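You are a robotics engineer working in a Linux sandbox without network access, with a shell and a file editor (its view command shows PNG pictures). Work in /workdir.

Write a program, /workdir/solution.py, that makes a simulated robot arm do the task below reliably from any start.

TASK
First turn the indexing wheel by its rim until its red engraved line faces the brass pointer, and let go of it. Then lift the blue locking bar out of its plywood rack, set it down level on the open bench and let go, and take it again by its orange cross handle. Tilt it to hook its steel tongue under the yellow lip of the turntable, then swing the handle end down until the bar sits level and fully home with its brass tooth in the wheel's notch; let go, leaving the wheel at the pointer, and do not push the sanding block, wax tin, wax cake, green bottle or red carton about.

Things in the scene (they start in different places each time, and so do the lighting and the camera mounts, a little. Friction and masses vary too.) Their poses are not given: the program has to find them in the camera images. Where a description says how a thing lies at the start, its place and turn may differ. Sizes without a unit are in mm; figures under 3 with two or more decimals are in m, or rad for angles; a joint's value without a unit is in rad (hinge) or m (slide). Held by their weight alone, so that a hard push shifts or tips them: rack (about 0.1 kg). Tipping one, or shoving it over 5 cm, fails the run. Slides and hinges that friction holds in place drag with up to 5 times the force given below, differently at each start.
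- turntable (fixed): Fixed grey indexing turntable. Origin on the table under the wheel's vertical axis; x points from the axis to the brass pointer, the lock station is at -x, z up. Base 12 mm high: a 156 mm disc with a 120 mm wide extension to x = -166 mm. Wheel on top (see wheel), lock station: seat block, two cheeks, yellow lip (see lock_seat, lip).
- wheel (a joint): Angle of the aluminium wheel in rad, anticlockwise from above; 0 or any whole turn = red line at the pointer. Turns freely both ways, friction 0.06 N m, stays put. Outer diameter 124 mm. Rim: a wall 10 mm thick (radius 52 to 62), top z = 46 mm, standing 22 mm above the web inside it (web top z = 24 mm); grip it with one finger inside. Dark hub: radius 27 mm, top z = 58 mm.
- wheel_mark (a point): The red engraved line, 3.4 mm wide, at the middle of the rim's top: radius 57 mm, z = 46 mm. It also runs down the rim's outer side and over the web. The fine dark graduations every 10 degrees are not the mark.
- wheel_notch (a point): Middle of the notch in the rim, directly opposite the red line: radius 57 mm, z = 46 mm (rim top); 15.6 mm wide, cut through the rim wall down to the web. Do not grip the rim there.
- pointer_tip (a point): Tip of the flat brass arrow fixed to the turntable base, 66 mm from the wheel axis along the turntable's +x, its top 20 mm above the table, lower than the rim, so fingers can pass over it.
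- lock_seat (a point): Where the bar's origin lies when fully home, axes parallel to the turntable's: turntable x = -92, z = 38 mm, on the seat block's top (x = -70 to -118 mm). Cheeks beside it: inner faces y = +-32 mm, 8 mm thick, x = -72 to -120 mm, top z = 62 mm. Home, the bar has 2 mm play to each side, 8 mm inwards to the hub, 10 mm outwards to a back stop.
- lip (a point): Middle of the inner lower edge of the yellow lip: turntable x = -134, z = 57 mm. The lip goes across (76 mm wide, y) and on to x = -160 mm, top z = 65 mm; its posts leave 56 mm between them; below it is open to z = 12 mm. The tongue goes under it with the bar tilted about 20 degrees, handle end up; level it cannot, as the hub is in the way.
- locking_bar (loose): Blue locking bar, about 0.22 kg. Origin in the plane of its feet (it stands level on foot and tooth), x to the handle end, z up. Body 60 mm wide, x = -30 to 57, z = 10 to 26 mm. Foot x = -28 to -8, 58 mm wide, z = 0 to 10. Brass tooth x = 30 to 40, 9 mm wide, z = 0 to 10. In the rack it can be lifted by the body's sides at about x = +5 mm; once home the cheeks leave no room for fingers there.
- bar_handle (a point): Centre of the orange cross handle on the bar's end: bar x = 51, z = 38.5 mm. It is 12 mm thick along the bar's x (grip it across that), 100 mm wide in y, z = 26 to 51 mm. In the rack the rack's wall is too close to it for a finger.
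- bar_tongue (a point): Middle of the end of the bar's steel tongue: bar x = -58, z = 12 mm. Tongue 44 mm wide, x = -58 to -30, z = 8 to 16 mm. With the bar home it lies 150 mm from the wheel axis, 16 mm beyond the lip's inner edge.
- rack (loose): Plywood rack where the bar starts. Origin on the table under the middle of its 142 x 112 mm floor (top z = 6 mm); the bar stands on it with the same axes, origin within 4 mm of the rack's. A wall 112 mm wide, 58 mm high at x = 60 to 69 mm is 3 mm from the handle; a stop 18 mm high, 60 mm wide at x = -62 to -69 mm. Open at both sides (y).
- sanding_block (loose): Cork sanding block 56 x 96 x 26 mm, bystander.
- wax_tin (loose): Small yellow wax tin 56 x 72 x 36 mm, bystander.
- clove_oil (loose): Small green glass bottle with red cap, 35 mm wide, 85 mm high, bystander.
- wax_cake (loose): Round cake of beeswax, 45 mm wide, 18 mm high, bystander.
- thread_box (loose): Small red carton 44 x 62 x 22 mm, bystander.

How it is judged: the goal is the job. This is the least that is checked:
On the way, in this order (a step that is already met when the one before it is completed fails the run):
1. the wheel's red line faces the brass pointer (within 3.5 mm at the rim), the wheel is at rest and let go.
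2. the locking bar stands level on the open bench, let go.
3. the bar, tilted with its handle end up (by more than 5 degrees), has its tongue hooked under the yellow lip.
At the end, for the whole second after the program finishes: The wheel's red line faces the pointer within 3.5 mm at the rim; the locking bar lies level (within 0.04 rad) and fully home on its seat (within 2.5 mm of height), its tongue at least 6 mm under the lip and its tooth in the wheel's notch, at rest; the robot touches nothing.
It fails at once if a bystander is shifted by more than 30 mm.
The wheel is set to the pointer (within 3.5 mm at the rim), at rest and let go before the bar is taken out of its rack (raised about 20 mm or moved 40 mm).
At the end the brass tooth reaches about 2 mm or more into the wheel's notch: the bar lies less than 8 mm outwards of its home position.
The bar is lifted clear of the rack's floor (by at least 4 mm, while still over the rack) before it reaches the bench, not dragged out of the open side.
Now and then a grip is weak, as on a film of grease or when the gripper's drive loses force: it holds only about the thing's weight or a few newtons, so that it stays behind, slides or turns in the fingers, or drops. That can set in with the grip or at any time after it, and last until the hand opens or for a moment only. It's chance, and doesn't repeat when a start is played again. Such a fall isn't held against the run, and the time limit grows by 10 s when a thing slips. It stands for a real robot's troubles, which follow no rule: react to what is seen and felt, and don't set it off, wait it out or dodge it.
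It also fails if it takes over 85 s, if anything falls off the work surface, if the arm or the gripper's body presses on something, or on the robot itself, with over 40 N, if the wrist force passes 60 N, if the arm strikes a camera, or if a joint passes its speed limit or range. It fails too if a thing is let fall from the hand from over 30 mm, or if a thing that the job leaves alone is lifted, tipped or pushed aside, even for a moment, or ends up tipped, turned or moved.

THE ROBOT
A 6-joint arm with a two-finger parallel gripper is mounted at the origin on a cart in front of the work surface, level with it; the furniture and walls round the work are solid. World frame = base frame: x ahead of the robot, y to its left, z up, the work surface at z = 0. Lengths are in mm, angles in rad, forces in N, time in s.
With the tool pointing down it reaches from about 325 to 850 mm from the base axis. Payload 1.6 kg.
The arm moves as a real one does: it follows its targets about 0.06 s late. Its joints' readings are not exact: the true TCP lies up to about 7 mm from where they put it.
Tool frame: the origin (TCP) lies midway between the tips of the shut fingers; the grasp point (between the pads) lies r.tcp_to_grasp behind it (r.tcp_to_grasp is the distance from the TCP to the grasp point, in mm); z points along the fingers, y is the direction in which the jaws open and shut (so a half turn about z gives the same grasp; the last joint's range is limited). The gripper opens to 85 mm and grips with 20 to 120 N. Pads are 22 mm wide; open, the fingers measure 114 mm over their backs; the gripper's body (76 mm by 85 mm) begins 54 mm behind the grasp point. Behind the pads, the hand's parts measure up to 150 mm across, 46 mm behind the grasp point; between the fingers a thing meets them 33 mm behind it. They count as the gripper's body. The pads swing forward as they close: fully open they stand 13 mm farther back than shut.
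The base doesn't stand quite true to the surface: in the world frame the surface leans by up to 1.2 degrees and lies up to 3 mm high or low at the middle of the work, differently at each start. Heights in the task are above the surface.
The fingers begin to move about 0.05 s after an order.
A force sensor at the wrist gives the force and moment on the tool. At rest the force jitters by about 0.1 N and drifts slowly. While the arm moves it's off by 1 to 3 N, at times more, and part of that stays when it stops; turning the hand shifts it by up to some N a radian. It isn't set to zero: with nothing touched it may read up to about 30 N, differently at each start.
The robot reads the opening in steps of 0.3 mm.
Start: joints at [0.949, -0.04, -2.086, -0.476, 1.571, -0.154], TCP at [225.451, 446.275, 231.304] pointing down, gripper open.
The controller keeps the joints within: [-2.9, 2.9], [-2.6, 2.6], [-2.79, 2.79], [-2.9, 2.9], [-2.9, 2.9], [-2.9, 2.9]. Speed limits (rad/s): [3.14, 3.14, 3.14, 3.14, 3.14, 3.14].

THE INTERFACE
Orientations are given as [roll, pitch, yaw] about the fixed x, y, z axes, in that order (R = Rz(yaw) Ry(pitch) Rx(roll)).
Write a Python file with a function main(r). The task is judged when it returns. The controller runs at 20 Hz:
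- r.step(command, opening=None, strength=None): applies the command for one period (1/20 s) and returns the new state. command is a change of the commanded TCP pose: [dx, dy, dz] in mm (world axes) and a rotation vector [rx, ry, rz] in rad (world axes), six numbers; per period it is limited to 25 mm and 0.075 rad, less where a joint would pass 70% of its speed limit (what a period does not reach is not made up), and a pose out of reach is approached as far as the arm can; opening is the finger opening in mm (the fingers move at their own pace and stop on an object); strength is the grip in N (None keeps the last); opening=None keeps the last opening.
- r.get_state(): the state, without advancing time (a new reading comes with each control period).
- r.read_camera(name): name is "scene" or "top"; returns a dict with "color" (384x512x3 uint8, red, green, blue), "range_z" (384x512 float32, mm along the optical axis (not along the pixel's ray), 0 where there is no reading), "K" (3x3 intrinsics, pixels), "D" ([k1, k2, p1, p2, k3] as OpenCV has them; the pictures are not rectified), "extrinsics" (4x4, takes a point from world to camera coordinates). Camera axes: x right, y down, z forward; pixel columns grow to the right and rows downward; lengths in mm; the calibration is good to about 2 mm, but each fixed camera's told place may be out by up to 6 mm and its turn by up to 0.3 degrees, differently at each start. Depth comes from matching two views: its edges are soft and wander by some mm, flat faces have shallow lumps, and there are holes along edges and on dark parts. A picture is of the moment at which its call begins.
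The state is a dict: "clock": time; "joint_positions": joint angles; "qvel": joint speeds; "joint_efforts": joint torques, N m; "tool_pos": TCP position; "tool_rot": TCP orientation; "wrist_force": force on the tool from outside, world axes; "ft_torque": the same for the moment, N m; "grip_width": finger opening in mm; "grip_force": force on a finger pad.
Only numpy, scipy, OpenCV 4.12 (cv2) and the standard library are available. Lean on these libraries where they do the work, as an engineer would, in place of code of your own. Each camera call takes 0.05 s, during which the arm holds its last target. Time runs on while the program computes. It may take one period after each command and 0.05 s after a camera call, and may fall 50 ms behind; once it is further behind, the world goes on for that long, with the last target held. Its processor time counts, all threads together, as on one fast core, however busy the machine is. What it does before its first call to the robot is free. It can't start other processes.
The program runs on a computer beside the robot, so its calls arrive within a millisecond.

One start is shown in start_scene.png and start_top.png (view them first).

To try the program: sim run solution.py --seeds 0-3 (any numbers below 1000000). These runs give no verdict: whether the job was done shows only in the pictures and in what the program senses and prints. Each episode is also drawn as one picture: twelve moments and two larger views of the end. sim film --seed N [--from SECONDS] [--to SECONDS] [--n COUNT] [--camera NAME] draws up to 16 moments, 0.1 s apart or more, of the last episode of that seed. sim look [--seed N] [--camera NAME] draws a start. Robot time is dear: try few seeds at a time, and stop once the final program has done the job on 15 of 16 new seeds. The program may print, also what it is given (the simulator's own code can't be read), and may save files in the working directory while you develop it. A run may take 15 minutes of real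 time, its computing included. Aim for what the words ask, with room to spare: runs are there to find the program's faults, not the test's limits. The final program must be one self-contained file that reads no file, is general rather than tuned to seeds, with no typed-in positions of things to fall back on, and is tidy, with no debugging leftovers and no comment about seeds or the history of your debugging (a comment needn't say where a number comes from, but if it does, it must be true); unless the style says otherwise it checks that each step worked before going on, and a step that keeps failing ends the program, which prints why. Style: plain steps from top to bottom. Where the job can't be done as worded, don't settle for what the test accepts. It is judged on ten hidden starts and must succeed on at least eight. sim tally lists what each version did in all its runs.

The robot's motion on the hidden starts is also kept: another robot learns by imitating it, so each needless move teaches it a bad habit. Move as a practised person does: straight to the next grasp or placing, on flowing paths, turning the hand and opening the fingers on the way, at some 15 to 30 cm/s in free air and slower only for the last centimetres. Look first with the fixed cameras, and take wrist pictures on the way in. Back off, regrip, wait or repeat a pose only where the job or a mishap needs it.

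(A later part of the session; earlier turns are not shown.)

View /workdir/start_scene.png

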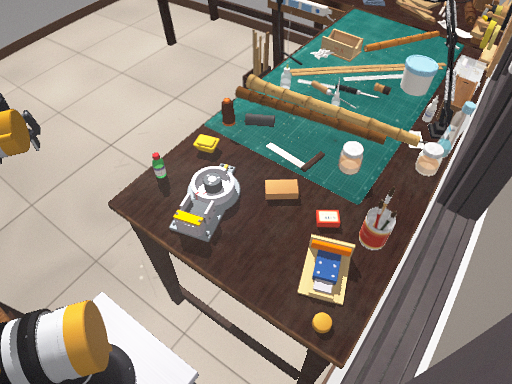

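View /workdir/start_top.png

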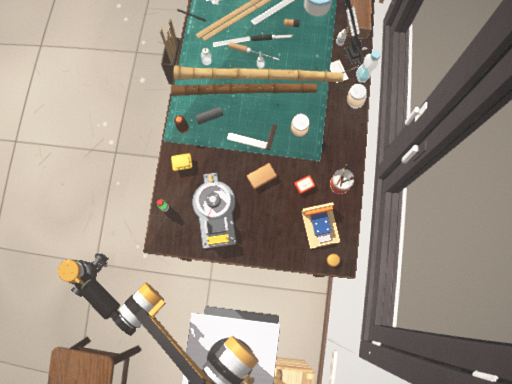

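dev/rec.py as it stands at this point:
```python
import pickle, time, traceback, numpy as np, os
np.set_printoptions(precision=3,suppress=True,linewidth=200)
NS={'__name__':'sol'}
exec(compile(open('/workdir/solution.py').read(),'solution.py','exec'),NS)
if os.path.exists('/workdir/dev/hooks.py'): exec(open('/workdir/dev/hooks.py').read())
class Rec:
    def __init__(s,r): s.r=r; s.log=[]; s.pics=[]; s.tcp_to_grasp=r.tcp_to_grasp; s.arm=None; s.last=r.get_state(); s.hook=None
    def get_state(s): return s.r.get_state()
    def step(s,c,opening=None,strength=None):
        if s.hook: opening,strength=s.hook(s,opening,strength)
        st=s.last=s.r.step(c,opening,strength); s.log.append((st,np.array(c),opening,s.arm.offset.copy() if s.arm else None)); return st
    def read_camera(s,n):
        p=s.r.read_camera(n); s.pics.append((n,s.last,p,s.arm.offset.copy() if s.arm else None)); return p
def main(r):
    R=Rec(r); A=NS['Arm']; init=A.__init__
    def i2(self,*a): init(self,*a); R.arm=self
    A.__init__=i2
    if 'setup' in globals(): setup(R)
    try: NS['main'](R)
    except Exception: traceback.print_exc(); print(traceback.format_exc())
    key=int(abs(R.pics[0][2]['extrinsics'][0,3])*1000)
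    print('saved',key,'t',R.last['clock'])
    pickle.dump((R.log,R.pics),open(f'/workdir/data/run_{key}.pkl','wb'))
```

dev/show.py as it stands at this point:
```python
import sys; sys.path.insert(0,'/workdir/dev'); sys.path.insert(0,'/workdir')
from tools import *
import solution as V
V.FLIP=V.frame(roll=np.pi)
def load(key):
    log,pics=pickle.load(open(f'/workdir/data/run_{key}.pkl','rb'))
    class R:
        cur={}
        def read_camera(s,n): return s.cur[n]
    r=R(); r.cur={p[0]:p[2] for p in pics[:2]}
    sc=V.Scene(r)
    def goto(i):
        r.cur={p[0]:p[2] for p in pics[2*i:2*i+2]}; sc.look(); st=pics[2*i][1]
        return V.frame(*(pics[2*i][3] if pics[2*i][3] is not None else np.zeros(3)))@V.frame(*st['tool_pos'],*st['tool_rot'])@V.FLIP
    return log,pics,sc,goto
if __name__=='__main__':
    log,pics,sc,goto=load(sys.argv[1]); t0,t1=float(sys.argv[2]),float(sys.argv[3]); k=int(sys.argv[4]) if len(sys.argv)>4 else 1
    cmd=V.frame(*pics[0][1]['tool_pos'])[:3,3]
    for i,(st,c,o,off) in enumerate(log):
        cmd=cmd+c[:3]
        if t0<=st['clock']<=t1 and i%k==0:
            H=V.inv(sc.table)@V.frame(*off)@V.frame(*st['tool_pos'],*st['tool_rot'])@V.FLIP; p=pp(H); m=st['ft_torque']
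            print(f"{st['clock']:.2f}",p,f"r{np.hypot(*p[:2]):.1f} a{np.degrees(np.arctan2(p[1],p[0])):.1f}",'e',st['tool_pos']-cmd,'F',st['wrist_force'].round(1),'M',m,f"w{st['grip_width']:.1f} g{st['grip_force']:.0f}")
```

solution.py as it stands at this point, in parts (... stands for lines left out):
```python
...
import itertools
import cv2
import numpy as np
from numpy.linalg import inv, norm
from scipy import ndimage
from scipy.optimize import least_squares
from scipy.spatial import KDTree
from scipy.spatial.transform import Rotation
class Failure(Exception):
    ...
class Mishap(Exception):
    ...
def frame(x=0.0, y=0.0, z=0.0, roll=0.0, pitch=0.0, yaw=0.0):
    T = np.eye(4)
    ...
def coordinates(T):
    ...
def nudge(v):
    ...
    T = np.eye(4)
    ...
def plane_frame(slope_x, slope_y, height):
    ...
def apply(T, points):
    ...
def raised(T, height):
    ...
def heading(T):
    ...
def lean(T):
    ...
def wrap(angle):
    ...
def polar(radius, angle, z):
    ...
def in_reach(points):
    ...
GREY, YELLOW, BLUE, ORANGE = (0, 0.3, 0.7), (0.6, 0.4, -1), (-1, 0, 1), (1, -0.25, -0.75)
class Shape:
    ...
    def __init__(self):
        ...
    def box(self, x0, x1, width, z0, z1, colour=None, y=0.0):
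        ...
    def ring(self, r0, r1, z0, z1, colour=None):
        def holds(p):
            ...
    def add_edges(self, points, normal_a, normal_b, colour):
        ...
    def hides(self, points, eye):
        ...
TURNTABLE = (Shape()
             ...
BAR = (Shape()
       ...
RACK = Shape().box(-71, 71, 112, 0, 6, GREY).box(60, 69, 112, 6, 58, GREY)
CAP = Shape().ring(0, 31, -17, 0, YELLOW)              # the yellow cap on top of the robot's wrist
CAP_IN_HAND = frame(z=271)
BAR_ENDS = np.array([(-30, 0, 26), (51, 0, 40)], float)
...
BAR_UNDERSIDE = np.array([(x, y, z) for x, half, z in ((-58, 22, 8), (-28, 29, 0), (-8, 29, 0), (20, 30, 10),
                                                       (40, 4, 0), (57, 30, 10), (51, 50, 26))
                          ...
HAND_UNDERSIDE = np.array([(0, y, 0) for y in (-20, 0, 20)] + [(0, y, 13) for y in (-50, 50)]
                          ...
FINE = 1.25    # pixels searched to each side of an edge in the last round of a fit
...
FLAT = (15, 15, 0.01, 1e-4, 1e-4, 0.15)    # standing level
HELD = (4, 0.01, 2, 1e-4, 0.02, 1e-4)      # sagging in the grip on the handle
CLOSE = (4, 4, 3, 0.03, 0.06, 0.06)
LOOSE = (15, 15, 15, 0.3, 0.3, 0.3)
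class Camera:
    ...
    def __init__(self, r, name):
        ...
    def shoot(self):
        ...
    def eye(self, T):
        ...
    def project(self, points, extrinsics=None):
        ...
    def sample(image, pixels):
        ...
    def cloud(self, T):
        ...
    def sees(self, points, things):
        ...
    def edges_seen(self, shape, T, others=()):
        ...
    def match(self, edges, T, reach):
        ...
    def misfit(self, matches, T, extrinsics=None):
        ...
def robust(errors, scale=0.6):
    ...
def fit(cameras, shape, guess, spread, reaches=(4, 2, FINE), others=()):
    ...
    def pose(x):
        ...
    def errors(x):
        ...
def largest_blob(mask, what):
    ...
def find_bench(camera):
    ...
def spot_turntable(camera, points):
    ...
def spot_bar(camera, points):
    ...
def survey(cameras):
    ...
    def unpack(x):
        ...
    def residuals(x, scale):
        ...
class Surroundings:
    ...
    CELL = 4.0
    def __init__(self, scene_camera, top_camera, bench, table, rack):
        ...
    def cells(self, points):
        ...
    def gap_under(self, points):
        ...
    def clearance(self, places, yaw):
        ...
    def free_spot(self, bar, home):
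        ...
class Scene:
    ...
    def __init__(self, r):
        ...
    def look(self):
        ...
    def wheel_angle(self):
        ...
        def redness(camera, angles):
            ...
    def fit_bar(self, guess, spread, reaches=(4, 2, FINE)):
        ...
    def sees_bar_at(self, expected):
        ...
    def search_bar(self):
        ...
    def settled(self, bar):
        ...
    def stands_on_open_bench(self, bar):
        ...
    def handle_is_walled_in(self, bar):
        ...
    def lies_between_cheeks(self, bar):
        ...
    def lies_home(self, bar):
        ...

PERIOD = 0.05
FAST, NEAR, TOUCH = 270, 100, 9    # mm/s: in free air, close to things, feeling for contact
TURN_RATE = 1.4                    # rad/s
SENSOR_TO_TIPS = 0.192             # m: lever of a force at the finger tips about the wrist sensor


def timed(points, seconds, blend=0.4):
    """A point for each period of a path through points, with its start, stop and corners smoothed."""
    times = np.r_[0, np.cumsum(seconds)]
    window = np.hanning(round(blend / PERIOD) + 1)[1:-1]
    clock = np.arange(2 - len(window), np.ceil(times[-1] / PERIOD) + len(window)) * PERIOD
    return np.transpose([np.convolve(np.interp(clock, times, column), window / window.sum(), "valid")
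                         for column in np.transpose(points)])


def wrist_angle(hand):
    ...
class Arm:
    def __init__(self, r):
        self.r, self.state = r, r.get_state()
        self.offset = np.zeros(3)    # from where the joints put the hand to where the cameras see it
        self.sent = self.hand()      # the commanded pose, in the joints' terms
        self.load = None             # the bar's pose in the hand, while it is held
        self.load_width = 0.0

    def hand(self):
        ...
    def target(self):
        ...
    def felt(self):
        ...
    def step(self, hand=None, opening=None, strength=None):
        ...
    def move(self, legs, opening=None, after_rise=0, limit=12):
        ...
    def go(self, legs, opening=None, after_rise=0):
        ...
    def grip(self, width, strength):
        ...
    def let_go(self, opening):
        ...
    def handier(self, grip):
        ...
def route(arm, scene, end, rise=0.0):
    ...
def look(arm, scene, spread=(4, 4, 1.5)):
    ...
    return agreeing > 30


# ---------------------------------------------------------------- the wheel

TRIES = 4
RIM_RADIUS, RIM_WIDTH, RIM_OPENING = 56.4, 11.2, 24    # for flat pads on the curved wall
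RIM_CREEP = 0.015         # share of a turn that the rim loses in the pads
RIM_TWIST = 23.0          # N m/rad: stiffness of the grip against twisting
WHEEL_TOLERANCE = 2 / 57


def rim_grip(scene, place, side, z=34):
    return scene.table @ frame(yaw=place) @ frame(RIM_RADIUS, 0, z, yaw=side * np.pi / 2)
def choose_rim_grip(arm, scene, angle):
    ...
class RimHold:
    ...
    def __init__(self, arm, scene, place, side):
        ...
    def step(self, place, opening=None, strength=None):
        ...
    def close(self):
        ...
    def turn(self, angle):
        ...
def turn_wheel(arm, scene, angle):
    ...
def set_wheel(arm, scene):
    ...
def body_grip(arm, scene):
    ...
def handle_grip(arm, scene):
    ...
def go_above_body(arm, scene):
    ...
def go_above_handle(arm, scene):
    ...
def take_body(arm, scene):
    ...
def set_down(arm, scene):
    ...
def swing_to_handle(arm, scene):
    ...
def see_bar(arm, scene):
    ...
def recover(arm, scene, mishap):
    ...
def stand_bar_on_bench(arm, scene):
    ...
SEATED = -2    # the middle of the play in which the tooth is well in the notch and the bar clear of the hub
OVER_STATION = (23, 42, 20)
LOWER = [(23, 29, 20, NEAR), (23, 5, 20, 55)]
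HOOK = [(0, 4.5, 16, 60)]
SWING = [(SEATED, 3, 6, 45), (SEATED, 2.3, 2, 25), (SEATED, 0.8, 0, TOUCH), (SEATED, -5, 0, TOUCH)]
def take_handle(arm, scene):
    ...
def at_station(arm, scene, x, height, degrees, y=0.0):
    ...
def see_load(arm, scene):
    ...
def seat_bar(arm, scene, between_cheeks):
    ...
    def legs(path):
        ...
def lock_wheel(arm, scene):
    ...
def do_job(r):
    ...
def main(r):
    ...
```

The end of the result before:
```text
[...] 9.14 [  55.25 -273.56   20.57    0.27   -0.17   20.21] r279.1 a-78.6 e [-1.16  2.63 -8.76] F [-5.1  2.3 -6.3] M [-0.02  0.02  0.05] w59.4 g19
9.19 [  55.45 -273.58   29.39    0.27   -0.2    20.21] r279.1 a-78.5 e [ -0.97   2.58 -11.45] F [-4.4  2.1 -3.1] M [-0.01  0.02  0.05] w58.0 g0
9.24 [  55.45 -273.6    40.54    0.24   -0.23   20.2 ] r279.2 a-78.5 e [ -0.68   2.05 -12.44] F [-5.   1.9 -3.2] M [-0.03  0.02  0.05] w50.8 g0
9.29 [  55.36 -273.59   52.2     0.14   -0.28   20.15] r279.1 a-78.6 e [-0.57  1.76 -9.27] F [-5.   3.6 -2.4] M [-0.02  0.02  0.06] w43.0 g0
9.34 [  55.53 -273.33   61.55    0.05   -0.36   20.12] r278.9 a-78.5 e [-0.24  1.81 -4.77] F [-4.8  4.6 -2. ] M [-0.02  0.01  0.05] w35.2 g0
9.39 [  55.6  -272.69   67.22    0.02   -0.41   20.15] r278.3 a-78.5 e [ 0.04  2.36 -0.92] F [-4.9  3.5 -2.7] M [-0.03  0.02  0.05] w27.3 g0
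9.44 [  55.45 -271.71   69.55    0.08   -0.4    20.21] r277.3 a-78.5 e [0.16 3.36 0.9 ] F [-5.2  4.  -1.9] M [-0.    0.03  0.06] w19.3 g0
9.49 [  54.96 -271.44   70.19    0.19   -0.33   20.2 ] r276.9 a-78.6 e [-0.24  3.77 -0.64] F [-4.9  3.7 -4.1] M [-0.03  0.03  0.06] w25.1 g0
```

```bash
cd /workdir; python3 - <<'E'
s=open('solution.py').read()
def rep(a,b):
    global s
    assert s.count(a)==1,(s.count(a),a); s=s.replace(a,b)
rep("        self.sent = self.hand()      # the commanded pose, in the joints' terms","        self.sent = START            # the commanded pose, in the joints' terms")
rep("\n\n\ndef timed(","""

# Commands are relative to the robot's stated start pose, from which the first readings stray by a mm or two.
START = frame(225.451, 446.275, 231.304, yaw=1.103)


def timed(""")
open('solution.py','w').write(s)
E
sed -i "s/cmd=V.frame(\*pics\[0\]\[1\]\['tool_pos'\])\[:3,3\]/cmd=V.START[:3,3]/" dev/show.py; mkdir -p data/old; mv data/run_* data/old; sim run dev/rec.py --seeds 12-19 | grep -v drawn
```

```text
seed 12: ran (20.62 s, 0.38 s of it while the program computed)
  peaks (forces smoothed over 0.04 s; joint_speed as a share of its limit): {'wrist_N': 22.85, 'joint_speed': 0.45}
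  printed:
    6.08 turned 93 left -0.65 [ 3.114 -1.301  3.734]
    The red line is -0.9 mm from the pointer.
        sees 172 [ 1.1 -0.9  2.   0.8 -1.1  3.2]
    13.53 see_bar True rel home [  29.052 -218.212  -38.      -0.      -0.      -0.002]
        sees 165 [ 2.3  2.1 -1.7  2.   1.8  0.2]
    18.38 seat False [-1.628 -0.083 -0.258 -0.    -0.001  0.   ]
        sees 171 [ 2.3  2.5 -2.9  2.1  2.1 -2.1]
    19.18 see_bar True rel home [-0.646  0.693 -0.    -0.    -0.    -0.   ]
    Done: the bar lies -0.6 mm inwards of home and +0.7 mm aside, the red line -0.9 mm from the pointer.
    saved 360574 t 19.175
seed 13: ran (19.74 s, 0.39 s of it while the program computed)
  peaks (forces smoothed over 0.04 s; joint_speed as a share of its limit): {'wrist_N': 16.13, 'joint_speed': 0.45}
  printed:
    5.49 turned 65 left -0.75 [2.7   0.479 2.261]
    The red line is -0.9 mm from the pointer.
        sees 157 [ 2.  -1.3  1.4  1.8 -1.2  2.4]
    12.84 see_bar True rel home [  24.776 -185.77   -38.      -0.      -0.       0.001]
        sees 185 [ 2.1  2.5 -1.   1.8  1.8  0.3]
    17.54 seat False [-1.35   0.01   0.398 -0.    -0.002  0.   ]
        sees 168 [ 1.7  2.3 -1.5  1.6  2.1 -1.1]
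    18.34 see_bar True rel home [-0.745  1.041 -0.    -0.    -0.     0.001]
    Done: the bar lies -0.7 mm inwards of home and +1.0 mm aside, the red line -0.8 mm from the pointer.
    saved 361502 t 18.3417
seed 14: ran (20.03 s, 0.23 s of it while the program computed)
  peaks (forces smoothed over 0.04 s; joint_speed as a share of its limit): {'wrist_N': 14.11, 'joint_speed': 0.59}
  printed:
    6.18 turned 123 left None [-0.628  4.595  4.067]
    The red line is -1.1 mm from the pointer.
        sees 166 [-0.7 -1.2  1.7 -1.1 -1.3  3.7]
    13.03 see_bar True rel home [ -21.753 -152.072  -38.       0.      -0.      -0.001]
        sees 137 [ 0.8 -0.1 -1.1  0.3  1.2  1.6]
    17.83 seat False [-1.502 -0.    -1.019 -0.    -0.001 -0.002]
        sees 175 [ 2.3  0.9 -2.6  2.2  1.2 -2.2]
    18.63 see_bar True rel home [-0.987 -0.072 -0.    -0.     0.     0.015]
    Done: the bar lies -1.0 mm inwards of home and -0.1 mm aside, the red line -1.2 mm from the pointer.
    saved 350359 t 18.6333
seed 15: ran (22.35 s, 0.25 s of it while the program computed)
  peaks (forces smoothed over 0.04 s; joint_speed as a share of its limit): {'wrist_N': 18.83, 'joint_speed': 0.45}
  printed:
    6.55 turned 116 left None [ 1.455 -1.597  5.804]
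    The red line is -0.9 mm from the pointer.
    Mishap: the bar slipped out of the fingers.
        sees 142 [-0.6  1.  -3.2 -1.   0.9 -1.2]
    10.25 see_bar True rel home [  45.121 -250.098  -32.      -0.      -0.       0.071]
        sees 119 [ 1.   0.3 -1.9  1.   0.3 -1.9]
    10.85 see_bar True rel home [  45.473 -250.267  -32.      -0.      -0.       0.075]
        sees 161 [-0.4  0.1  1.5 -0.5 -1.1  2.5]
    15.45 see_bar True rel home [ -30.504 -128.676  -38.      -0.      -0.      -0.013]
        sees 175 [ 0.9  1.3 -0.7  0.7  1.7  0.6]
    20.15 seat False [-1.482  0.047 -0.448  0.    -0.001  0.002]
        sees 179 [ 1.7  2.3 -2.2  1.5  1.7 -1.3]
    20.95 see_bar True rel home [-0.916  1.033 -0.    -0.    -0.    -0.005]
    Done: the bar lies -0.9 mm inwards of home and +1.0 mm aside, the red line -0.8 mm from the pointer.
    saved 352806 t 20.95
seed 16: ran (19.93 s, 0.28 s of it while the program computed)
  peaks (forces smoothed over 0.04 s; joint_speed as a share of its limit): {'wrist_N': 18.81, 'joint_speed': 0.46}
  printed:
    6.53 turned 121 left None [ 4.24  -0.014  1.066]
    The red line is -0.2 mm from the pointer.
        sees 153 [-0.8  1.7  1.1 -0.7  1.2  0.5]
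    12.93 see_bar True rel home [  -2.886 -136.88   -38.      -0.       0.      -0.533]
        sees 170 [ 2.   0.1 -0.3  1.7  0.5  1.2]
    17.73 seat False [-1.743  0.088 -1.277  0.001 -0.     0.002]
        sees 171 [ 1.6  1.2 -1.9  1.5  0.8 -1. ]
    18.53 see_bar True rel home [-0.937  0.101 -0.    -0.    -0.     0.001]
    Done: the bar lies -0.9 mm inwards of home and +0.1 mm aside, the red line +0.0 mm from the pointer.
    saved 362353 t 18.5333
seed 17: ran (19.75 s, 0.3 s of it while the program computed)
  peaks (forces smoothed over 0.04 s; joint_speed as a share of its limit): {'wrist_N': 19.93, 'joint_speed': 0.44}
  printed:
    5.7 turned 79 left -0.9 [0.694 2.689 2.399]
    The red line is -1.1 mm from the pointer.
        sees 175 [ 0.9 -0.8  0.4  0.7 -0.1  1.6]
    12.8 see_bar True rel home [  11.555 -185.689  -38.      -0.      -0.       0.01 ]
        sees 167 [ 1.3  1.1 -1.5  1.   1.7  0.1]
    17.55 seat False [-1.613 -0.315 -0.31  -0.001 -0.001  0.001]
        sees 181 [ 2.   1.6 -2.1  2.   1.4 -1.9]
    18.35 see_bar True rel home [-0.841  0.252 -0.    -0.     0.     0.001]
    Done: the bar lies -0.8 mm inwards of home and +0.3 mm aside, the red line -1.1 mm from the pointer.
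    saved 353423 t 18.35
seed 18: ran (19.97 s, 0.22 s of it while the program computed)
  peaks (forces smoothed over 0.04 s; joint_speed as a share of its limit): {'wrist_N': 19.99, 'joint_speed': 0.46}
  printed:
    6.65 turned 157 left None [ 4.731 -0.093  1.947]
    The red line is -1.5 mm from the pointer.
        sees 165 [-1.1  0.6  0.9 -1.3 -0.2  2.3]
    12.9 see_bar True rel home [  51.913 -160.083  -38.      -0.      -0.      -0.009]
        sees 210 [ 1.8  1.5 -0.5  1.5  0.8  1.1]
    17.65 seat False [-1.501  0.082 -0.45   0.001 -0.001  0.002]
        sees 177 [ 1.2  2.4 -2.2  1.   2.  -1.4]
    18.45 see_bar True rel home [-1.304  1.282 -0.    -0.    -0.    -0.004]
    Done: the bar lies -1.3 mm inwards of home and +1.3 mm aside, the red line -1.6 mm from the pointer.
    saved 347605 t 18.45
seed 19: ran (19.67 s, 0.33 s of it while the program computed)
  peaks (forces smoothed over 0.04 s; joint_speed as a share of its limit): {'wrist_N': 24.62, 'joint_speed': 0.45}
  printed:
    6.22 turned 89 left None [-1.137  2.731  3.177]
    The red line is +0.4 mm from the pointer.
        sees 152 [-0.3 -1.2  0.8 -0.4 -1.4  1.7]
    12.82 see_bar True rel home [  53.109 -169.349  -38.      -0.      -0.      -0.   ]
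        sees 206 [ 1.   2.9 -0.9  0.8  2.4  0.3]
    17.48 seat False [-1.654  0.586  0.954  0.002 -0.002  0.003]
        sees 162 [ 1.4  2.5 -1.9  1.2  3.3 -1. ]
    18.27 see_bar True rel home [-1.046  1.534 -0.    -0.    -0.     0.014]
    Done: the bar lies -1.0 mm inwards of home and +1.5 mm aside, the red line +0.4 mm from the pointer.
    saved 363611 t 18.275
8 run
```

```bash
cd /workdir; sed -i 's/^RIM_CREEP = 0.015 /RIM_CREEP = 0.008 /' solution.py; cat > dev/extra.py <<'E'
PLAN=eval(open('/workdir/dev/plan.txt').read())
def extra(R):
    st={'n':0,'left':0,'done':False,'k':0}; inv=np.linalg.inv
    Sc=NS['Scene']; i0=Sc.__init__
    def i1(self,*a): i0(self,*a); R.scene=self
    Sc.__init__=i1
    def hook(R,o,s):
        key=int(abs(R.pics[0][2]['extrinsics'][0,3])*1000); mode,arg=PLAN.get(key,(None,0)); arm=R.arm; w=R.last['grip_width']
        if st['left']:
            st['left']-=1
            return (st['w'] if st['left'] else 0),s
        if st['done'] or mode is None: return o,s
        fire=False
        if mode=='wheel' and R.last['grip_force']>80:
            st['k']+=1; fire=st['k']>arg; n=12; st['w']=14
        elif arm.load is not None:
            B=inv(R.scene.home)@arm.hand()@arm.load; n=6; st['w']=w+4
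            if mode=='body' and w>40 or mode=='handle' and w<40:
                st['k']+=1; fire=st['k']>arg
            if mode=='near' and w<40: fire=np.hypot(*B[:2,3])<arg
            if mode=='low' and w<40: fire=np.hypot(*B[:2,3])<40 and B[2,3]<arg
        if fire:
            print('INJECT',mode,arg,R.last['clock']); st['done']=True; st['left']=n; return st['w'],s
        return o,s
    R.hook=hook
E
echo "{360574:('body',9),361502:('body',14),350359:('handle',8),352806:('near',75),362353:('near',30),353423:('low',30),347605:('low',13),363611:('wheel',12)}" > dev/plan.txt; sim run dev/rec.py --seeds 12-19 | grep -v "drawn\|sees"
```

```text
seed 12: ran (19.32 s, 0.47 s of it while the program computed)
  peaks (forces smoothed over 0.04 s; joint_speed as a share of its limit): {'wrist_N': 22.8, 'joint_speed': 0.46}
  printed:
    6.03 turned 93 left 0.23 [ 3.143 -1.189  3.679]
    The red line is -0.1 mm from the pointer.
    INJECT body 9 10.175
    Mishap: the bar slipped out of the fingers.
    11.28 see_bar False rel home [  56.618 -351.47   -37.521   -0.191   -0.029    0.803]
    12.37 see_bar True rel home [  56.666 -351.183  -37.546   -0.191   -0.028    0.806]
    Mishap: the hand met something in its way.
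    13.67 see_bar True rel home [  56.769 -351.202  -37.528   -0.191   -0.028    0.807]
    14.22 see_bar True rel home [  56.768 -351.068  -37.543   -0.191   -0.029    0.804]
    Mishap: the hand met something in its way.
    15.52 see_bar True rel home [  56.696 -351.316  -37.527   -0.191   -0.028    0.806]
    16.07 see_bar True rel home [  56.449 -351.378  -37.559   -0.191   -0.028    0.808]
    Mishap: the hand met something in its way.
    17.32 see_bar True rel home [  56.597 -351.287  -37.545   -0.191   -0.028    0.808]
    17.87 see_bar True rel home [  56.646 -351.239  -37.543   -0.191   -0.029    0.804]
    Stopped: the bar will not stand on the bench.
    saved 360574 t 17.8667
seed 13: ran (19.62 s, 0.33 s of it while the program computed)
  peaks (forces smoothed over 0.04 s; joint_speed as a share of its limit): {'wrist_N': 15.77, 'joint_speed': 0.5}
  printed:
    5.28 turned 65 left -0.07 [2.736 0.518 2.214]
    The red line is -0.2 mm from the pointer.
    INJECT body 14 9.6833
    Mishap: the bar slipped out of the fingers.
    10.83 see_bar False rel home [  42.091 -249.934  -38.      -0.       0.      -0.391]
    12.28 see_bar True rel home [  41.776 -249.77   -38.      -0.       0.      -0.393]
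    17.43 seat False [-1.43  -0.015 -0.121  0.001 -0.001  0.001]
    18.23 see_bar True rel home [-0.831  0.237 -0.    -0.    -0.     0.005]
    Done: the bar lies -0.8 mm inwards of home and +0.2 mm aside, the red line -0.2 mm from the pointer.
    saved 361502 t 18.225
seed 14: ran (23.51 s, 0.41 s of it while the program computed)
  peaks (forces smoothed over 0.04 s; joint_speed as a share of its limit): {'wrist_N': 14.5, 'joint_speed': 0.59}
  printed:
    6.2 turned 123 left None [-0.648  4.557  4.094]
    The red line is -0.1 mm from the pointer.
    13.0 see_bar True rel home [ -21.793 -152.029  -38.       0.      -0.       0.001]
    INJECT handle 8 14.45
    Mishap: the bar slipped out of the fingers.
    15.55 see_bar False rel home [  -2.088 -120.532  -38.      -0.       0.       0.4  ]
    16.71 see_bar True rel home [  -2.27  -120.722  -38.      -0.      -0.       0.396]
    21.31 seat False [-1.436  0.048 -0.517 -0.    -0.001 -0.002]
    22.11 see_bar True rel home [-0.991  0.473 -0.    -0.     0.     0.014]
    Done: the bar lies -1.0 mm inwards of home and +0.5 mm aside, the red line -0.1 mm from the pointer.
    saved 350359 t 22.1083
seed 15: ran (27.1 s, 0.6 s of it while the program computed)
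  peaks (forces smoothed over 0.04 s; joint_speed as a share of its limit): {'wrist_N': 18.72, 'joint_speed': 0.58}
  printed:
    6.58 turned 116 left None [ 1.491 -1.598  5.819]
    The red line is -0.2 mm from the pointer.
    Mishap: the bar slipped out of the fingers.
    10.28 see_bar True rel home [  45.243 -249.977  -32.      -0.      -0.       0.071]
    10.88 see_bar True rel home [  45.766 -250.289  -32.      -0.      -0.       0.076]
    15.48 see_bar True rel home [ -30.693 -128.64   -38.       0.      -0.      -0.009]
    INJECT near 75 17.2333
    Mishap: the bar has shifted in the fingers.
    18.59 see_bar False rel home [  0.249 -16.775  17.     -0.131   0.324   0.554]
    19.84 see_bar True rel home [ -0.029 -16.961  17.114  -0.13    0.324   0.556]
    24.84 seat False [-0.959  0.3   -2.073  0.001 -0.002 -0.   ]
    25.64 see_bar True rel home [-0.405  0.221 -0.    -0.    -0.    -0.009]
    Done: the bar lies -0.4 mm inwards of home and +0.2 mm aside, the red line -0.2 mm from the pointer.
    saved 352806 t 25.6417
seed 16: ran (23.29 s, 0.59 s of it while the program computed)
  peaks (forces smoothed over 0.04 s; joint_speed as a share of its limit): {'wrist_N': 18.74, 'joint_speed': 0.46}
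  printed:
    7.28 turned 121 left None [ 4.145 -0.007  1.075]
    The red line is -1.8 mm from the pointer.
    13.68 see_bar True rel home [  -2.835 -136.858  -38.      -0.       0.      -0.54 ]
    INJECT near 30 15.675
    Mishap: the bar has shifted in the fingers.
    17.02 see_bar False rel home [23.157 -0.     1.493  0.    -0.16  -0.   ]
    17.94 see_bar True rel home [23.258  0.118  1.509  0.013 -0.16  -0.08 ]
    21.09 seat True [-1.519  0.711  1.871  0.    -0.007  0.001]
    21.89 see_bar True rel home [ 1.676  1.014 -0.    -0.    -0.     0.035]
    Done: the bar lies +1.7 mm inwards of home and +1.0 mm aside, the red line -1.7 mm from the pointer.
    saved 362353 t 21.8917
seed 17: ran (18.37 s, 0.47 s of it while the program computed)
  peaks (forces smoothed over 0.04 s; joint_speed as a share of its limit): {'wrist_N': 19.35, 'joint_speed': 0.44}
  printed:
    5.68 turned 79 left -0.17 [0.77  2.766 2.283]
    The red line is -0.4 mm from the pointer.
    12.78 see_bar True rel home [  11.616 -185.677  -38.      -0.      -0.       0.009]
    INJECT low 30 15.6833
    Mishap: the bar slipped out of the fingers.
    16.78 see_bar False rel home [ 2.452  0.    -0.409 -0.    -0.014  0.   ]
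    Done: the bar lies +2.5 mm inwards of home and +0.0 mm aside, the red line -0.3 mm from the pointer.
    saved 353423 t 16.7833
seed 18: ran (18.77 s, 0.32 s of it while the program computed)
  peaks (forces smoothed over 0.04 s; joint_speed as a share of its limit): {'wrist_N': 23.66, 'joint_speed': 0.46}
  printed:
    6.87 turned 157 left None [ 4.668 -0.099  1.978]
    The red line is -0.4 mm from the pointer.
    13.37 see_bar True rel home [  53.02  -160.593  -38.      -0.      -0.      -0.007]
    INJECT low 13 16.6167
    Mishap: the bar slipped out of the fingers.
    Stopped: the hand met something in its way.
    saved 347605 t 17.4667
seed 19: ran (23.78 s, 0.33 s of it while the program computed)
  peaks (forces smoothed over 0.04 s; joint_speed as a share of its limit): {'wrist_N': 24.91, 'joint_speed': 0.45}
  printed:
    INJECT wheel 12 4.9333
    6.23 turned 89 left 44.66 [-1.149  2.722  3.24 ]
    The red line is +44.4 mm from the pointer.
    10.33 turned 45 left None [-0.948  2.646  3.556]
    The red line is -0.4 mm from the pointer.
    16.93 see_bar True rel home [  52.916 -168.977  -38.      -0.      -0.      -0.001]
    21.58 seat False [-1.607  0.51   0.957  0.002 -0.002  0.003]
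    22.38 see_bar True rel home [-0.958  1.488 -0.    -0.    -0.     0.013]
    Done: the bar lies -1.0 mm inwards of home and +1.5 mm aside, the red line -0.4 mm from the pointer.
    saved 363611 t 22.3833
8 run
```

```bash
cd /workdir; cat > dev/last.py <<'E'
import sys; sys.path.insert(0,'/workdir/dev')
from show import *
ims=[]
for a in sys.argv[1:]:
    key,t=a.split(':'); log,pics,sc,goto=load(key); i=int(np.argmin([abs(pics[2*i][1]['clock']-float(t)) for i in range(len(pics)//2)])); H=goto(i)
    T=sc.search_bar(); print(a,pics[2*i][1]['clock'],T is not None and pp(V.inv(sc.home)@T))
    c=H[:3,3]*[1,1,0]+[0,0,35] if T is None else V.apply(T,[10,0,20])
    for cam in sc.cameras: ims.append(overlay(V,cam,[] if T is None else [(V.BAR,T)],c,k=45 if cam.name=='scene' else 32,size=480))
sheet(ims,4,'/tmp/m.png')
E
python3 dev/last.py 360574:11.2 352806:18.5 362353:17 362353:22 353423:17 350359:15.5; python3 dev/show.py 347605 16.5 17.5; python3 dev/show.py 360574 12.4 13.2;  python3 dev/show.py 362353 3.9 7.4 2
```

View /tmp/m.png

```text
360574:11.2 11.275 [  56.62 -351.47  -37.52  -10.93   -1.65   46.04]
352806:18.5 18.5917 [  0.25 -16.78  17.    -7.51  18.56  31.73]
362353:17 17.0167 [23.16 -0.    1.49  0.   -9.18 -0.  ]
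362353:22 21.8917 [ 2.52  0.    0.02 -0.   -2.76  0.  ]
353423:17 16.7833 [ 2.45  0.   -0.41 -0.   -0.82  0.  ]
350359:15.5 15.55 [  -2.09 -120.53  -38.     -0.      0.     22.89]
16.52 [-38.98  -0.34  98.88 -19.15   0.01  90.03] r39.0 a-179.5 e [ 1.84 -0.74  1.46] F [-1.4 -5.7 -2.9] M [0.   0.36 0.12] w10.3 g63
16.57 [-40.83  -0.23  97.24 -18.76  -0.    90.03] r40.8 a-179.7 e [ 2.55 -0.8   0.79] F [-1.5 -6.5 -2.1] M [-0.    0.3   0.12] w10.3 g63
16.62 [-43.62  -0.32  95.53 -18.16   0.03  90.03] r43.6 a-179.6 e [ 2.6  -0.89 -0.16] F [-2.6 -6.3 -2.6] M [-0.01  0.33  0.14] w10.3 g63
16.67 [-46.42  -0.27  94.7  -17.58   0.03  90.02] r46.4 a-179.7 e [ 2.64 -0.85 -0.25] F [-2.9 -6.2 -2.4] M [0.   0.32 0.13] w10.3 g63
16.72 [-48.99  -0.1   94.33 -17.     0.01  90.03] r49.0 a-179.9 e [ 2.56 -0.66  0.26] F [-2.5 -5.5  0.4] M [-0.01  0.24  0.13] w14.0 g0
16.77 [-51.26   0.09  93.75 -16.31  -0.    90.05] r51.3 a179.9 e [ 2.09 -0.35  0.78] F [-2.8 -6.5 -1. ] M [-0.03  0.23  0.12] w14.2 g0
16.82 [-54.06   0.43  92.17 -15.33   0.02  90.13] r54.1 a179.5 e [0.3  0.47 0.61] F [-3.2 -6.2 -1.3] M [-0.02  0.26  0.12] w14.2 g0
16.87 [-56.23   1.35  90.24 -14.14   0.02  90.22] r56.2 a178.6 e [-1.6  1.9  0.4] F [-4.3 -3.6 -0.5] M [0.16 0.3  0.17] w14.2 g0
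16.92 [-56.48   1.4   88.49 -12.82   0.03  90.21] r56.5 a178.6 e [-2.44  2.17  0.57] F [-3.4 -5.  -0.3] M [-0.01  0.21  0.12] w14.2 g0
16.97 [-55.95   1.48  86.65 -11.38   0.03  90.22] r56.0 a178.5 e [-2.76  2.33  0.76] F [-4.1 -4.4  0.1] M [-0.01  0.19  0.13] w14.2 g0
17.02 [-55.06   1.52  84.77  -9.88   0.03  90.21] r55.1 a178.4 e [-2.76  2.37  0.86] F [-3.2 -4.7  0.4] M [-0.01  0.15  0.13] w8.4 g0
17.07 [-52.49   1.49  84.62  -8.75   0.07  90.18] r52.5 a178.4 e [-1.11  1.9   2.57] F [-3.3 -4.6 12.3] M [-0.04 -0.17  0.12] w1.4 g18
17.12 [-50.6    2.11  84.41  -7.64  -0.05  90.19] r50.6 a177.6 e [0.29 2.16 3.68] F [-7.8 -5.5 19.2] M [-0.11  0.55  0.11] w0.3 g22
17.17 [-49.21   2.56  84.26  -6.81  -0.14  90.2 ] r49.3 a177.0 e [1.42 2.34 4.29] F [-9.4 -4.9 22.3] M [-0.14  0.75  0.11] w0.3 g24
17.22 [-48.35   2.88  84.2   -6.32  -0.2   90.26] r48.4 a176.6 e [2.2  2.46 4.52] F [-9.1 -5.6 22.6] M [-0.13  0.71  0.11] w0.3 g24
17.27 [-48.05   2.99  84.19  -6.09  -0.22  90.3 ] r48.1 a176.4 e [2.52 2.49 4.02] F [-8.7 -5.6 22.2] M [-0.13  0.69  0.1 ] w0.3 g24
17.32 [-48.85   3.31  84.1   -5.81  -0.29  90.33] r49.0 a176.1 e [1.83 3.   1.74] F [-8.8 -3.4 19.7] M [0.24 0.64 0.17] w6.1 g10
17.37 [-50.18   2.76  84.5   -5.49  -0.17  90.39] r50.3 a176.9 e [ 0.4   2.8  -2.56] F [-1.5 -3.7  4.1] M [ 0.21 -0.17  0.16] w10.0 g2
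17.42 [-51.84   1.6   86.34  -5.09  -0.    90.34] r51.9 a178.2 e [-1.53  2.07 -7.39] F [-2.4 -5.5 -1.4] M [-0.02  0.13  0.13] w10.3 g0
17.47 [-50.84   1.15  90.44  -5.32   0.07  90.32] r50.9 a178.7 e [ 0.79 -0.7   4.4 ] F [-2.4 -6.1  3.8] M [-0.03  0.    0.13] w10.3 g0
12.52 [ -40.89 -340.32   59.36  -11.     -1.79   46.13] r342.8 a-96.9 e [0.93 0.14 1.53] F [ 2.   7.6 -1.6] M [-0.24  0.16 -0.21] w85.1 g0
12.57 [ -40.92 -340.31   58.55  -11.     -1.79   46.13] r342.8 a-96.9 e [0.55 0.52 2.84] F [ 2.3  8.  -0.9] M [-0.26  0.14 -0.21] w85.1 g0
12.62 [ -41.08 -340.23   55.88  -10.95   -1.76   46.15] r342.7 a-96.9 e [-0.37  1.41  4.95] F [ 1.5  8.1 -0.8] M [-0.26  0.16 -0.21] w85.1 g0
12.67 [ -40.42 -340.12   51.01  -10.92   -1.73   46.23] r342.5 a-96.8 e [-0.89  2.6   7.44] F [ 2.3  8.1 -0.8] M [-0.25  0.16 -0.2 ] w85.1 g0
12.72 [ -39.21 -340.48   43.97  -10.91   -1.71   46.31] r342.7 a-96.6 e [-1.11  3.38  9.02] F [ 1.1  8.6 -2.2] M [-0.25  0.15 -0.2 ] w85.1 g0
12.77 [ -38.04 -341.62   35.51  -10.85   -1.66   46.32] r343.7 a-96.4 e [-1.39  3.3   8.61] F [ 1.8  8.3 -1.4] M [-0.24  0.15 -0.2 ] w85.1 g0
12.82 [ -37.09 -342.94   27.28  -10.79   -1.6    46.3 ] r344.9 a-96.2 e [-1.61  2.75  6.62] F [ 1.   8.2 -2.1] M [-0.23  0.15 -0.2 ] w85.1 g0
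12.87 [ -36.42 -344.63   20.59  -10.75   -1.56   46.22] r346.5 a-96.0 e [-1.87  1.61  4.45] F [ 2.1  6.5 -1.6] M [-0.27  0.17 -0.22] w85.1 g0
12.92 [ -35.75 -345.61   15.73  -10.79   -1.48   46.2 ] r347.5 a-95.9 e [-1.87  1.01  3.15] F [ 2.1  7.1 -1.7] M [-0.27  0.16 -0.21] w85.1 g0
12.97 [ -34.72 -345.83   12.28  -10.81   -1.58   46.21] r347.6 a-95.7 e [-1.3   1.02  2.73] F [ 3.2  8.9 -2.9] M [-0.16  0.09 -0.18] w85.1 g0
13.02 [ -33.87 -346.51    9.79  -10.93   -1.57   46.23] r348.2 a-95.6 e [-0.92  0.53  2.62] F [-1.7  8.9 14.6] M [ 0.15  0.96 -0.13] w85.1 g9
13.07 [ -32.35 -347.97   10.13  -11.28   -1.57   46.19] r349.5 a-95.3 e [ 1.21 -1.73  0.07] F [ 0.2  5.5 10.7] M [-0.39  0.65 -0.17] w85.1 g6
13.12 [ -32.65 -347.83   10.54  -11.22   -1.55   46.19] r349.4 a-95.4 e [ 0.94 -1.52 -0.02] F [0.9 7.8 2.4] M [-0.22  0.35 -0.19] w85.1 g2
13.17 [ -33.23 -347.03   10.56  -11.     -1.61   46.21] r348.6 a-95.5 e [ 0.52 -0.63 -2.2 ] F [ 1.8  6.9 -2.1] M [-0.26  0.2  -0.21] w85.4 g0
3.92 [ 46.16  32.37  33.92   0.     0.   125.01] r56.4 a35.0 e [-0.04  0.03 -0.09] F [ 4.6 -0.4  3.7] M [-0.02 -0.29  0.03] w16.2 g0
4.03 [ 46.16  32.37  33.92   0.     0.   125.01] r56.4 a35.0 e [-0.04  0.03 -0.09] F [ 4.6 -0.3  3.7] M [-0.03 -0.3   0.02] w12.0 g0
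4.12 [ 46.2   32.72  34.06  -0.05  -0.04 124.81] r56.6 a35.3 e [0.03 0.37 0.04] F [ 2.  -0.3  8.1] M [-0.09  0.24 -0.25] w9.2 g50
4.22 [ 46.25  32.85  34.16  -0.07  -0.03 124.81] r56.7 a35.4 e [0.28 0.6  0.07] F [-1.9 -0.6 13.1] M [-0.15  0.97 -0.37] w7.8 g93
4.33 [ 46.21  32.89  34.17  -0.08  -0.02 124.82] r56.7 a35.4 e [ 0.63  0.64 -0.05] F [ 0.2 -0.  13.3] M [-0.09  0.65 -0.34] w7.8 g93
4.42 [ 46.15  32.91  34.19  -0.11  -0.04 124.54] r56.7 a35.5 e [ 0.62  1.01 -0.14] F [ 3.2  0.3 10.9] M [-0.04 -0.03 -0.17] w7.8 g92
4.53 [ 46.21  32.76  34.2   -0.1   -0.01 123.41] r56.6 a35.3 e [-0.32  2.93 -0.22] F [ 6.3 -0.1  8.7] M [-0.02 -0.58  0.32] w7.8 g92
4.62 [ 47.59  30.38  34.37  -0.13  -0.   120.  ] r56.5 a32.6 e [-1.52  5.13 -0.08] F [18.2  0.3 -6.9] M [ 0.19 -2.96  0.58] w7.8 g90
4.72 [ 50.58  25.    34.3   -0.13  -0.16 114.27] r56.4 a26.3 e [-1.93  5.95 -0.05] F [8.2 0.6 2.1] M [ 0.03 -1.1   0.34] w7.8 g91
4.83 [ 53.09  18.66  34.3   -0.08  -0.08 107.47] r56.3 a19.4 e [-1.65  6.64 -0.05] F [7.8 1.3 5. ] M [-0.06 -0.58  0.31] w7.8 g91
4.92 [ 54.97  11.77  34.25  -0.05  -0.03 100.33] r56.2 a12.1 e [-1.06  7.03 -0.12] F [-3.9 -0.9 11.2] M [-0.16  1.37  0.27] w7.8 g92
5.03 [55.84  4.83 34.24 -0.02 -0.06 93.14] r56.0 a4.9 e [ 0.23  7.37 -0.29] F [-3.6 -0.7 14.8] M [-0.16  1.33  0.32] w7.8 g92
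5.12 [55.74 -2.39 34.36 -0.05 -0.14 85.9 ] r55.8 a-2.5 e [ 1.08  7.46 -0.28] F [5.  0.  9.6] M [-0.09 -0.38  0.28] w7.8 g91
5.22 [54.8  -9.53 34.41 -0.02 -0.22 78.67] r55.6 a-9.9 e [ 1.64  7.53 -0.31] F [ 4.7 -0.7  7.9] M [-0.11 -0.51  0.24] w7.8 g91
5.33 [ 52.96 -16.53  34.46   0.01  -0.24  71.44] r55.5 a-17.3 e [ 2.15  7.43 -0.32] F [3.1 2.1 7.2] M [ 0.   -0.51  0.19] w7.8 g91
5.42 [ 50.25 -23.2   34.5    0.04  -0.24  64.23] r55.3 a-24.8 e [ 2.63  7.28 -0.32] F [4.5 1.8 6.9] M [ 0.05 -0.55  0.17] w7.8 g91
5.53 [ 46.73 -29.45  34.56   0.08  -0.25  57.01] r55.2 a-32.2 e [ 3.07  7.05 -0.3 ] F [4.9 1.6 7.1] M [ 0.1  -0.56  0.14] w7.8 g91
5.62 [ 42.45 -35.21  34.61   0.11  -0.24  49.79] r55.2 a-39.7 e [ 3.48  6.75 -0.3 ] F [4.9 1.1 8. ] M [ 0.13 -0.56  0.11] w7.8 g91
5.72 [ 37.48 -40.38  34.67   0.14  -0.23  42.57] r55.1 a-47.1 e [ 3.82  6.36 -0.29] F [6.7 3.2 7.2] M [ 0.16 -0.58  0.09] w7.8 g91
5.83 [ 31.91 -44.87  34.73   0.17  -0.21  35.35] r55.1 a-54.6 e [ 4.12  5.92 -0.28] F [5.7 1.2 6.6] M [ 0.17 -0.58  0.08] w7.8 g91
5.92 [ 25.83 -48.63  34.79   0.19  -0.19  28.13] r55.1 a-62.0 e [ 4.35  5.43 -0.26] F [5.  2.2 7.2] M [ 0.19 -0.6   0.08] w7.8 g91
6.03 [ 19.33 -51.58  34.84   0.21  -0.17  20.92] r55.1 a-69.5 e [ 4.49  4.89 -0.25] F [6.6 2.4 6.3] M [ 0.18 -0.61  0.07] w7.8 g91
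6.12 [ 12.77 -53.65  34.89   0.23  -0.14  13.99] r55.1 a-76.6 e [ 4.19  4.32 -0.24] F [4.9 2.5 6.1] M [ 0.16 -0.61  0.05] w7.8 g91
6.22 [  7.15 -54.74  34.93   0.25  -0.11   8.23] r55.2 a-82.6 e [ 3.22  3.9  -0.23] F [5.7 2.2 6. ] M [ 0.14 -0.66  0.03] w7.8 g91
6.33 [  3.49 -55.14  34.96   0.25  -0.1    4.53] r55.3 a-86.4 e [ 1.98  3.73 -0.23] F [6.  2.1 6.6] M [ 0.11 -0.64  0.03] w7.8 g91
6.42 [  1.84 -55.28  34.97   0.26  -0.07   2.86] r55.3 a-88.1 e [ 0.99  3.68 -0.25] F [6.1 3.4 5.8] M [ 0.42 -0.7   0.02] w7.8 g91
6.53 [  1.4  -55.31  34.97   0.26  -0.06   2.42] r55.3 a-88.6 e [ 0.58  3.54 -0.28] F [6.2 4.  5.5] M [ 0.47 -0.7   0.03] w7.8 g91
6.72 [  1.36 -55.31  34.97   0.26  -0.05   2.37] r55.3 a-88.6 e [ 0.57  3.38 -0.31] F [5.7 4.3 5.5] M [ 0.48 -0.66  0.04] w7.8 g91
6.83 [  1.22 -55.31  34.97   0.26  -0.05   2.24] r55.3 a-88.7 e [ 0.73  3.21 -0.33] F [6.1 3.8 5.5] M [ 0.48 -0.69  0.03] w7.8 g91
6.92 [  0.73 -55.33  34.97   0.27  -0.04   1.74] r55.3 a-89.2 e [ 0.91  3.03 -0.35] F [6.2 3.8 5.6] M [ 0.48 -0.68  0.04] w7.8 g91
7.03 [ -0.01 -55.35  34.99   0.27  -0.03   0.98] r55.3 a-90.0 e [ 0.94  2.85 -0.37] F [6.  4.8 5.2] M [ 0.52 -0.7   0.04] w7.8 g91
7.12 [ -0.67 -55.36  34.99   0.27  -0.03   0.31] r55.4 a-90.7 e [ 0.77  2.67 -0.39] F [6. 5. 5.] M [ 0.59 -0.71  0.04] w7.8 g91
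7.22 [ -0.99 -55.36  34.99   0.27  -0.02  -0.01] r55.4 a-91.0 e [ 0.58  2.49 -0.41] F [6.1 4.5 4.8] M [ 0.6  -0.71  0.05] w7.8 g91
```

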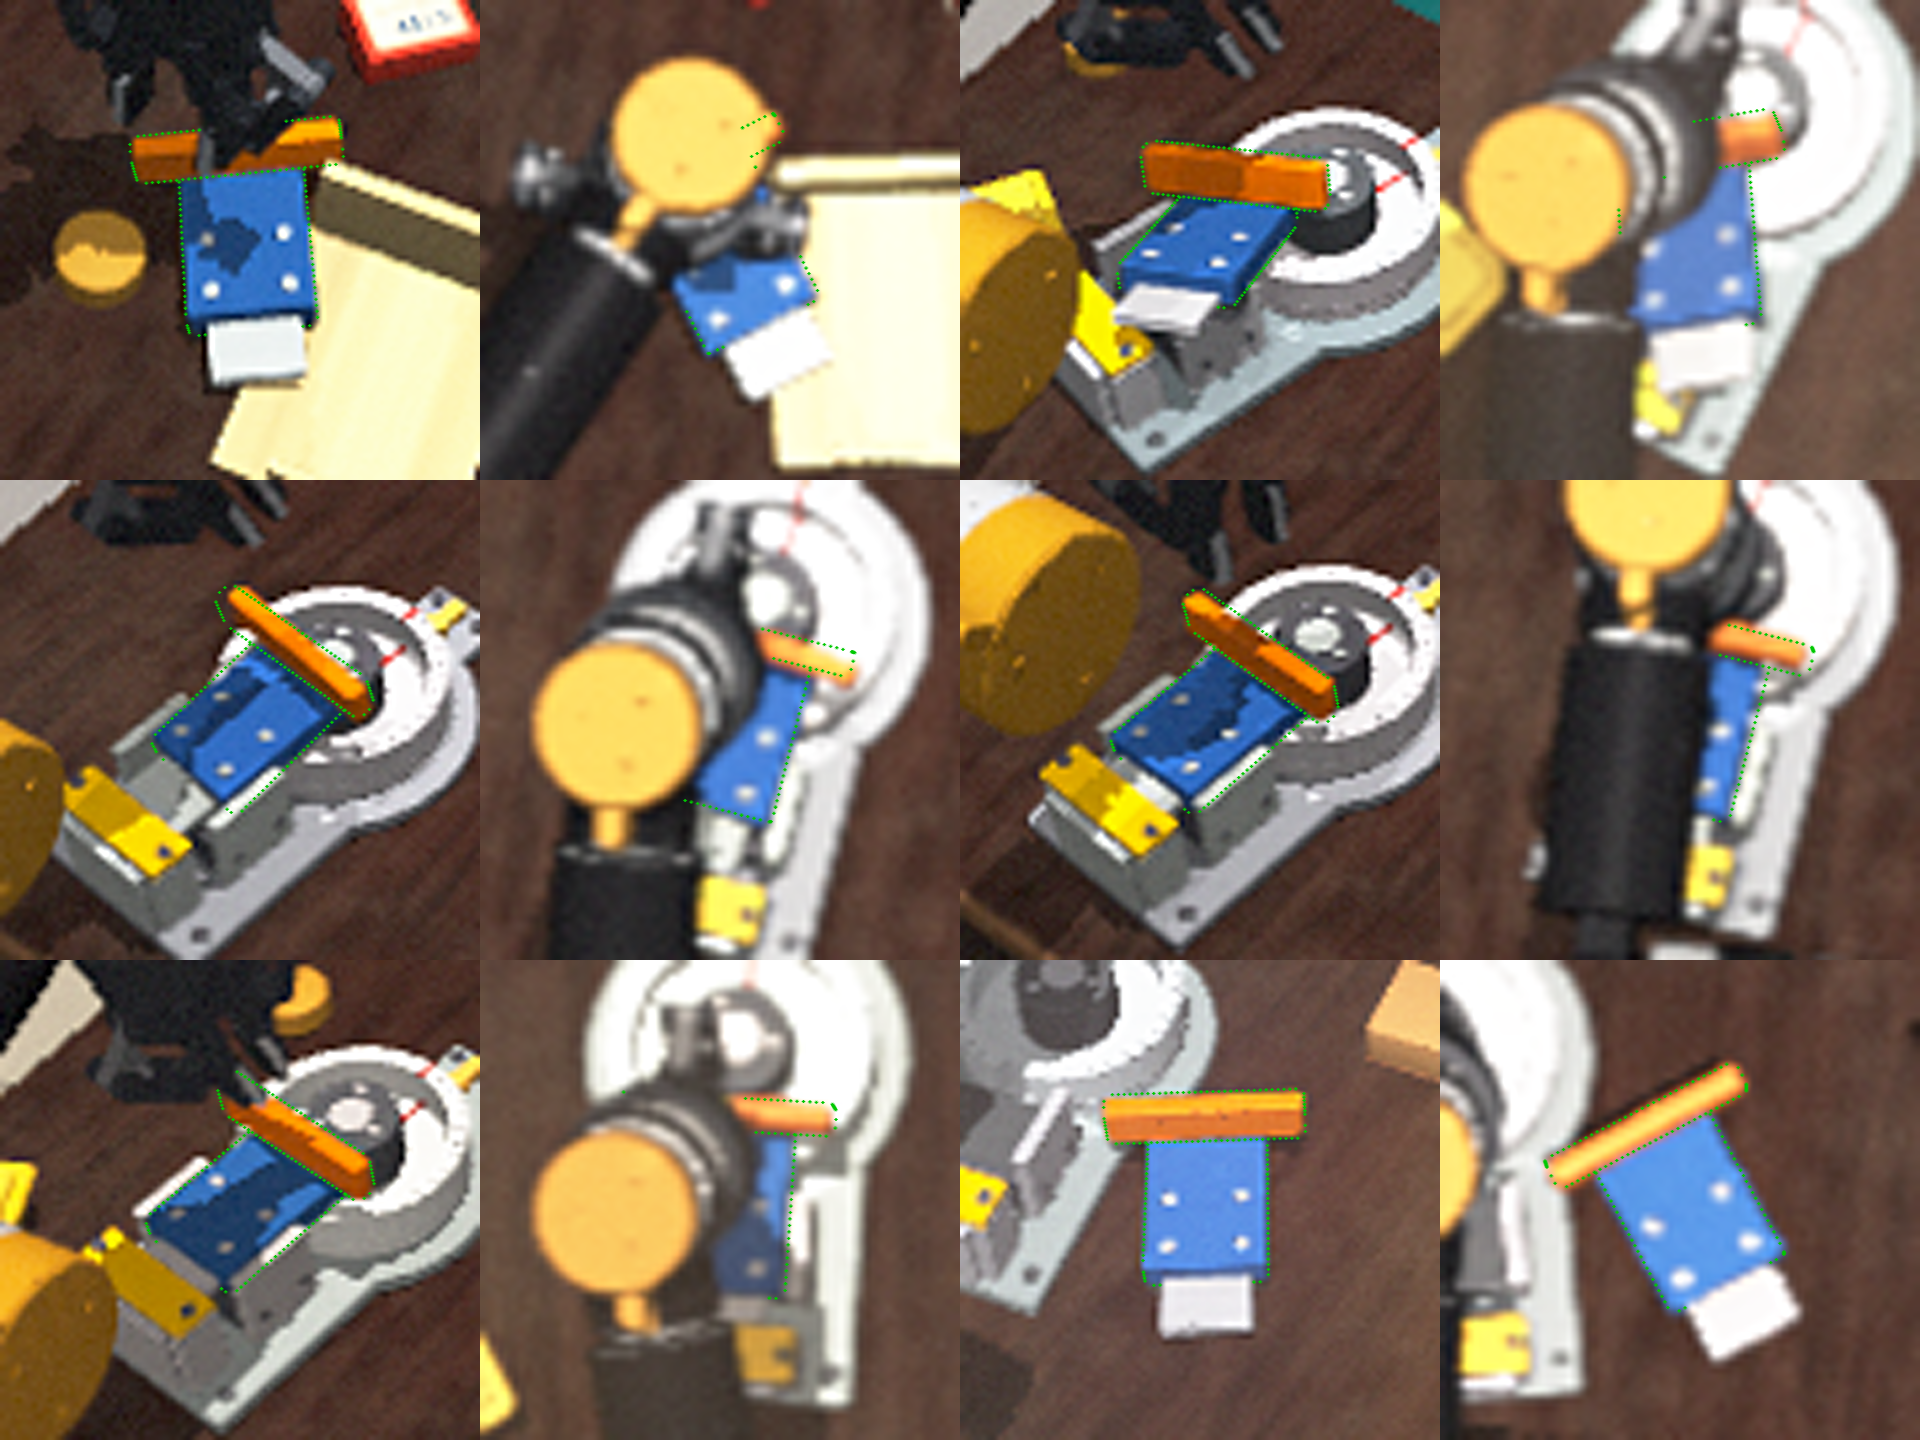

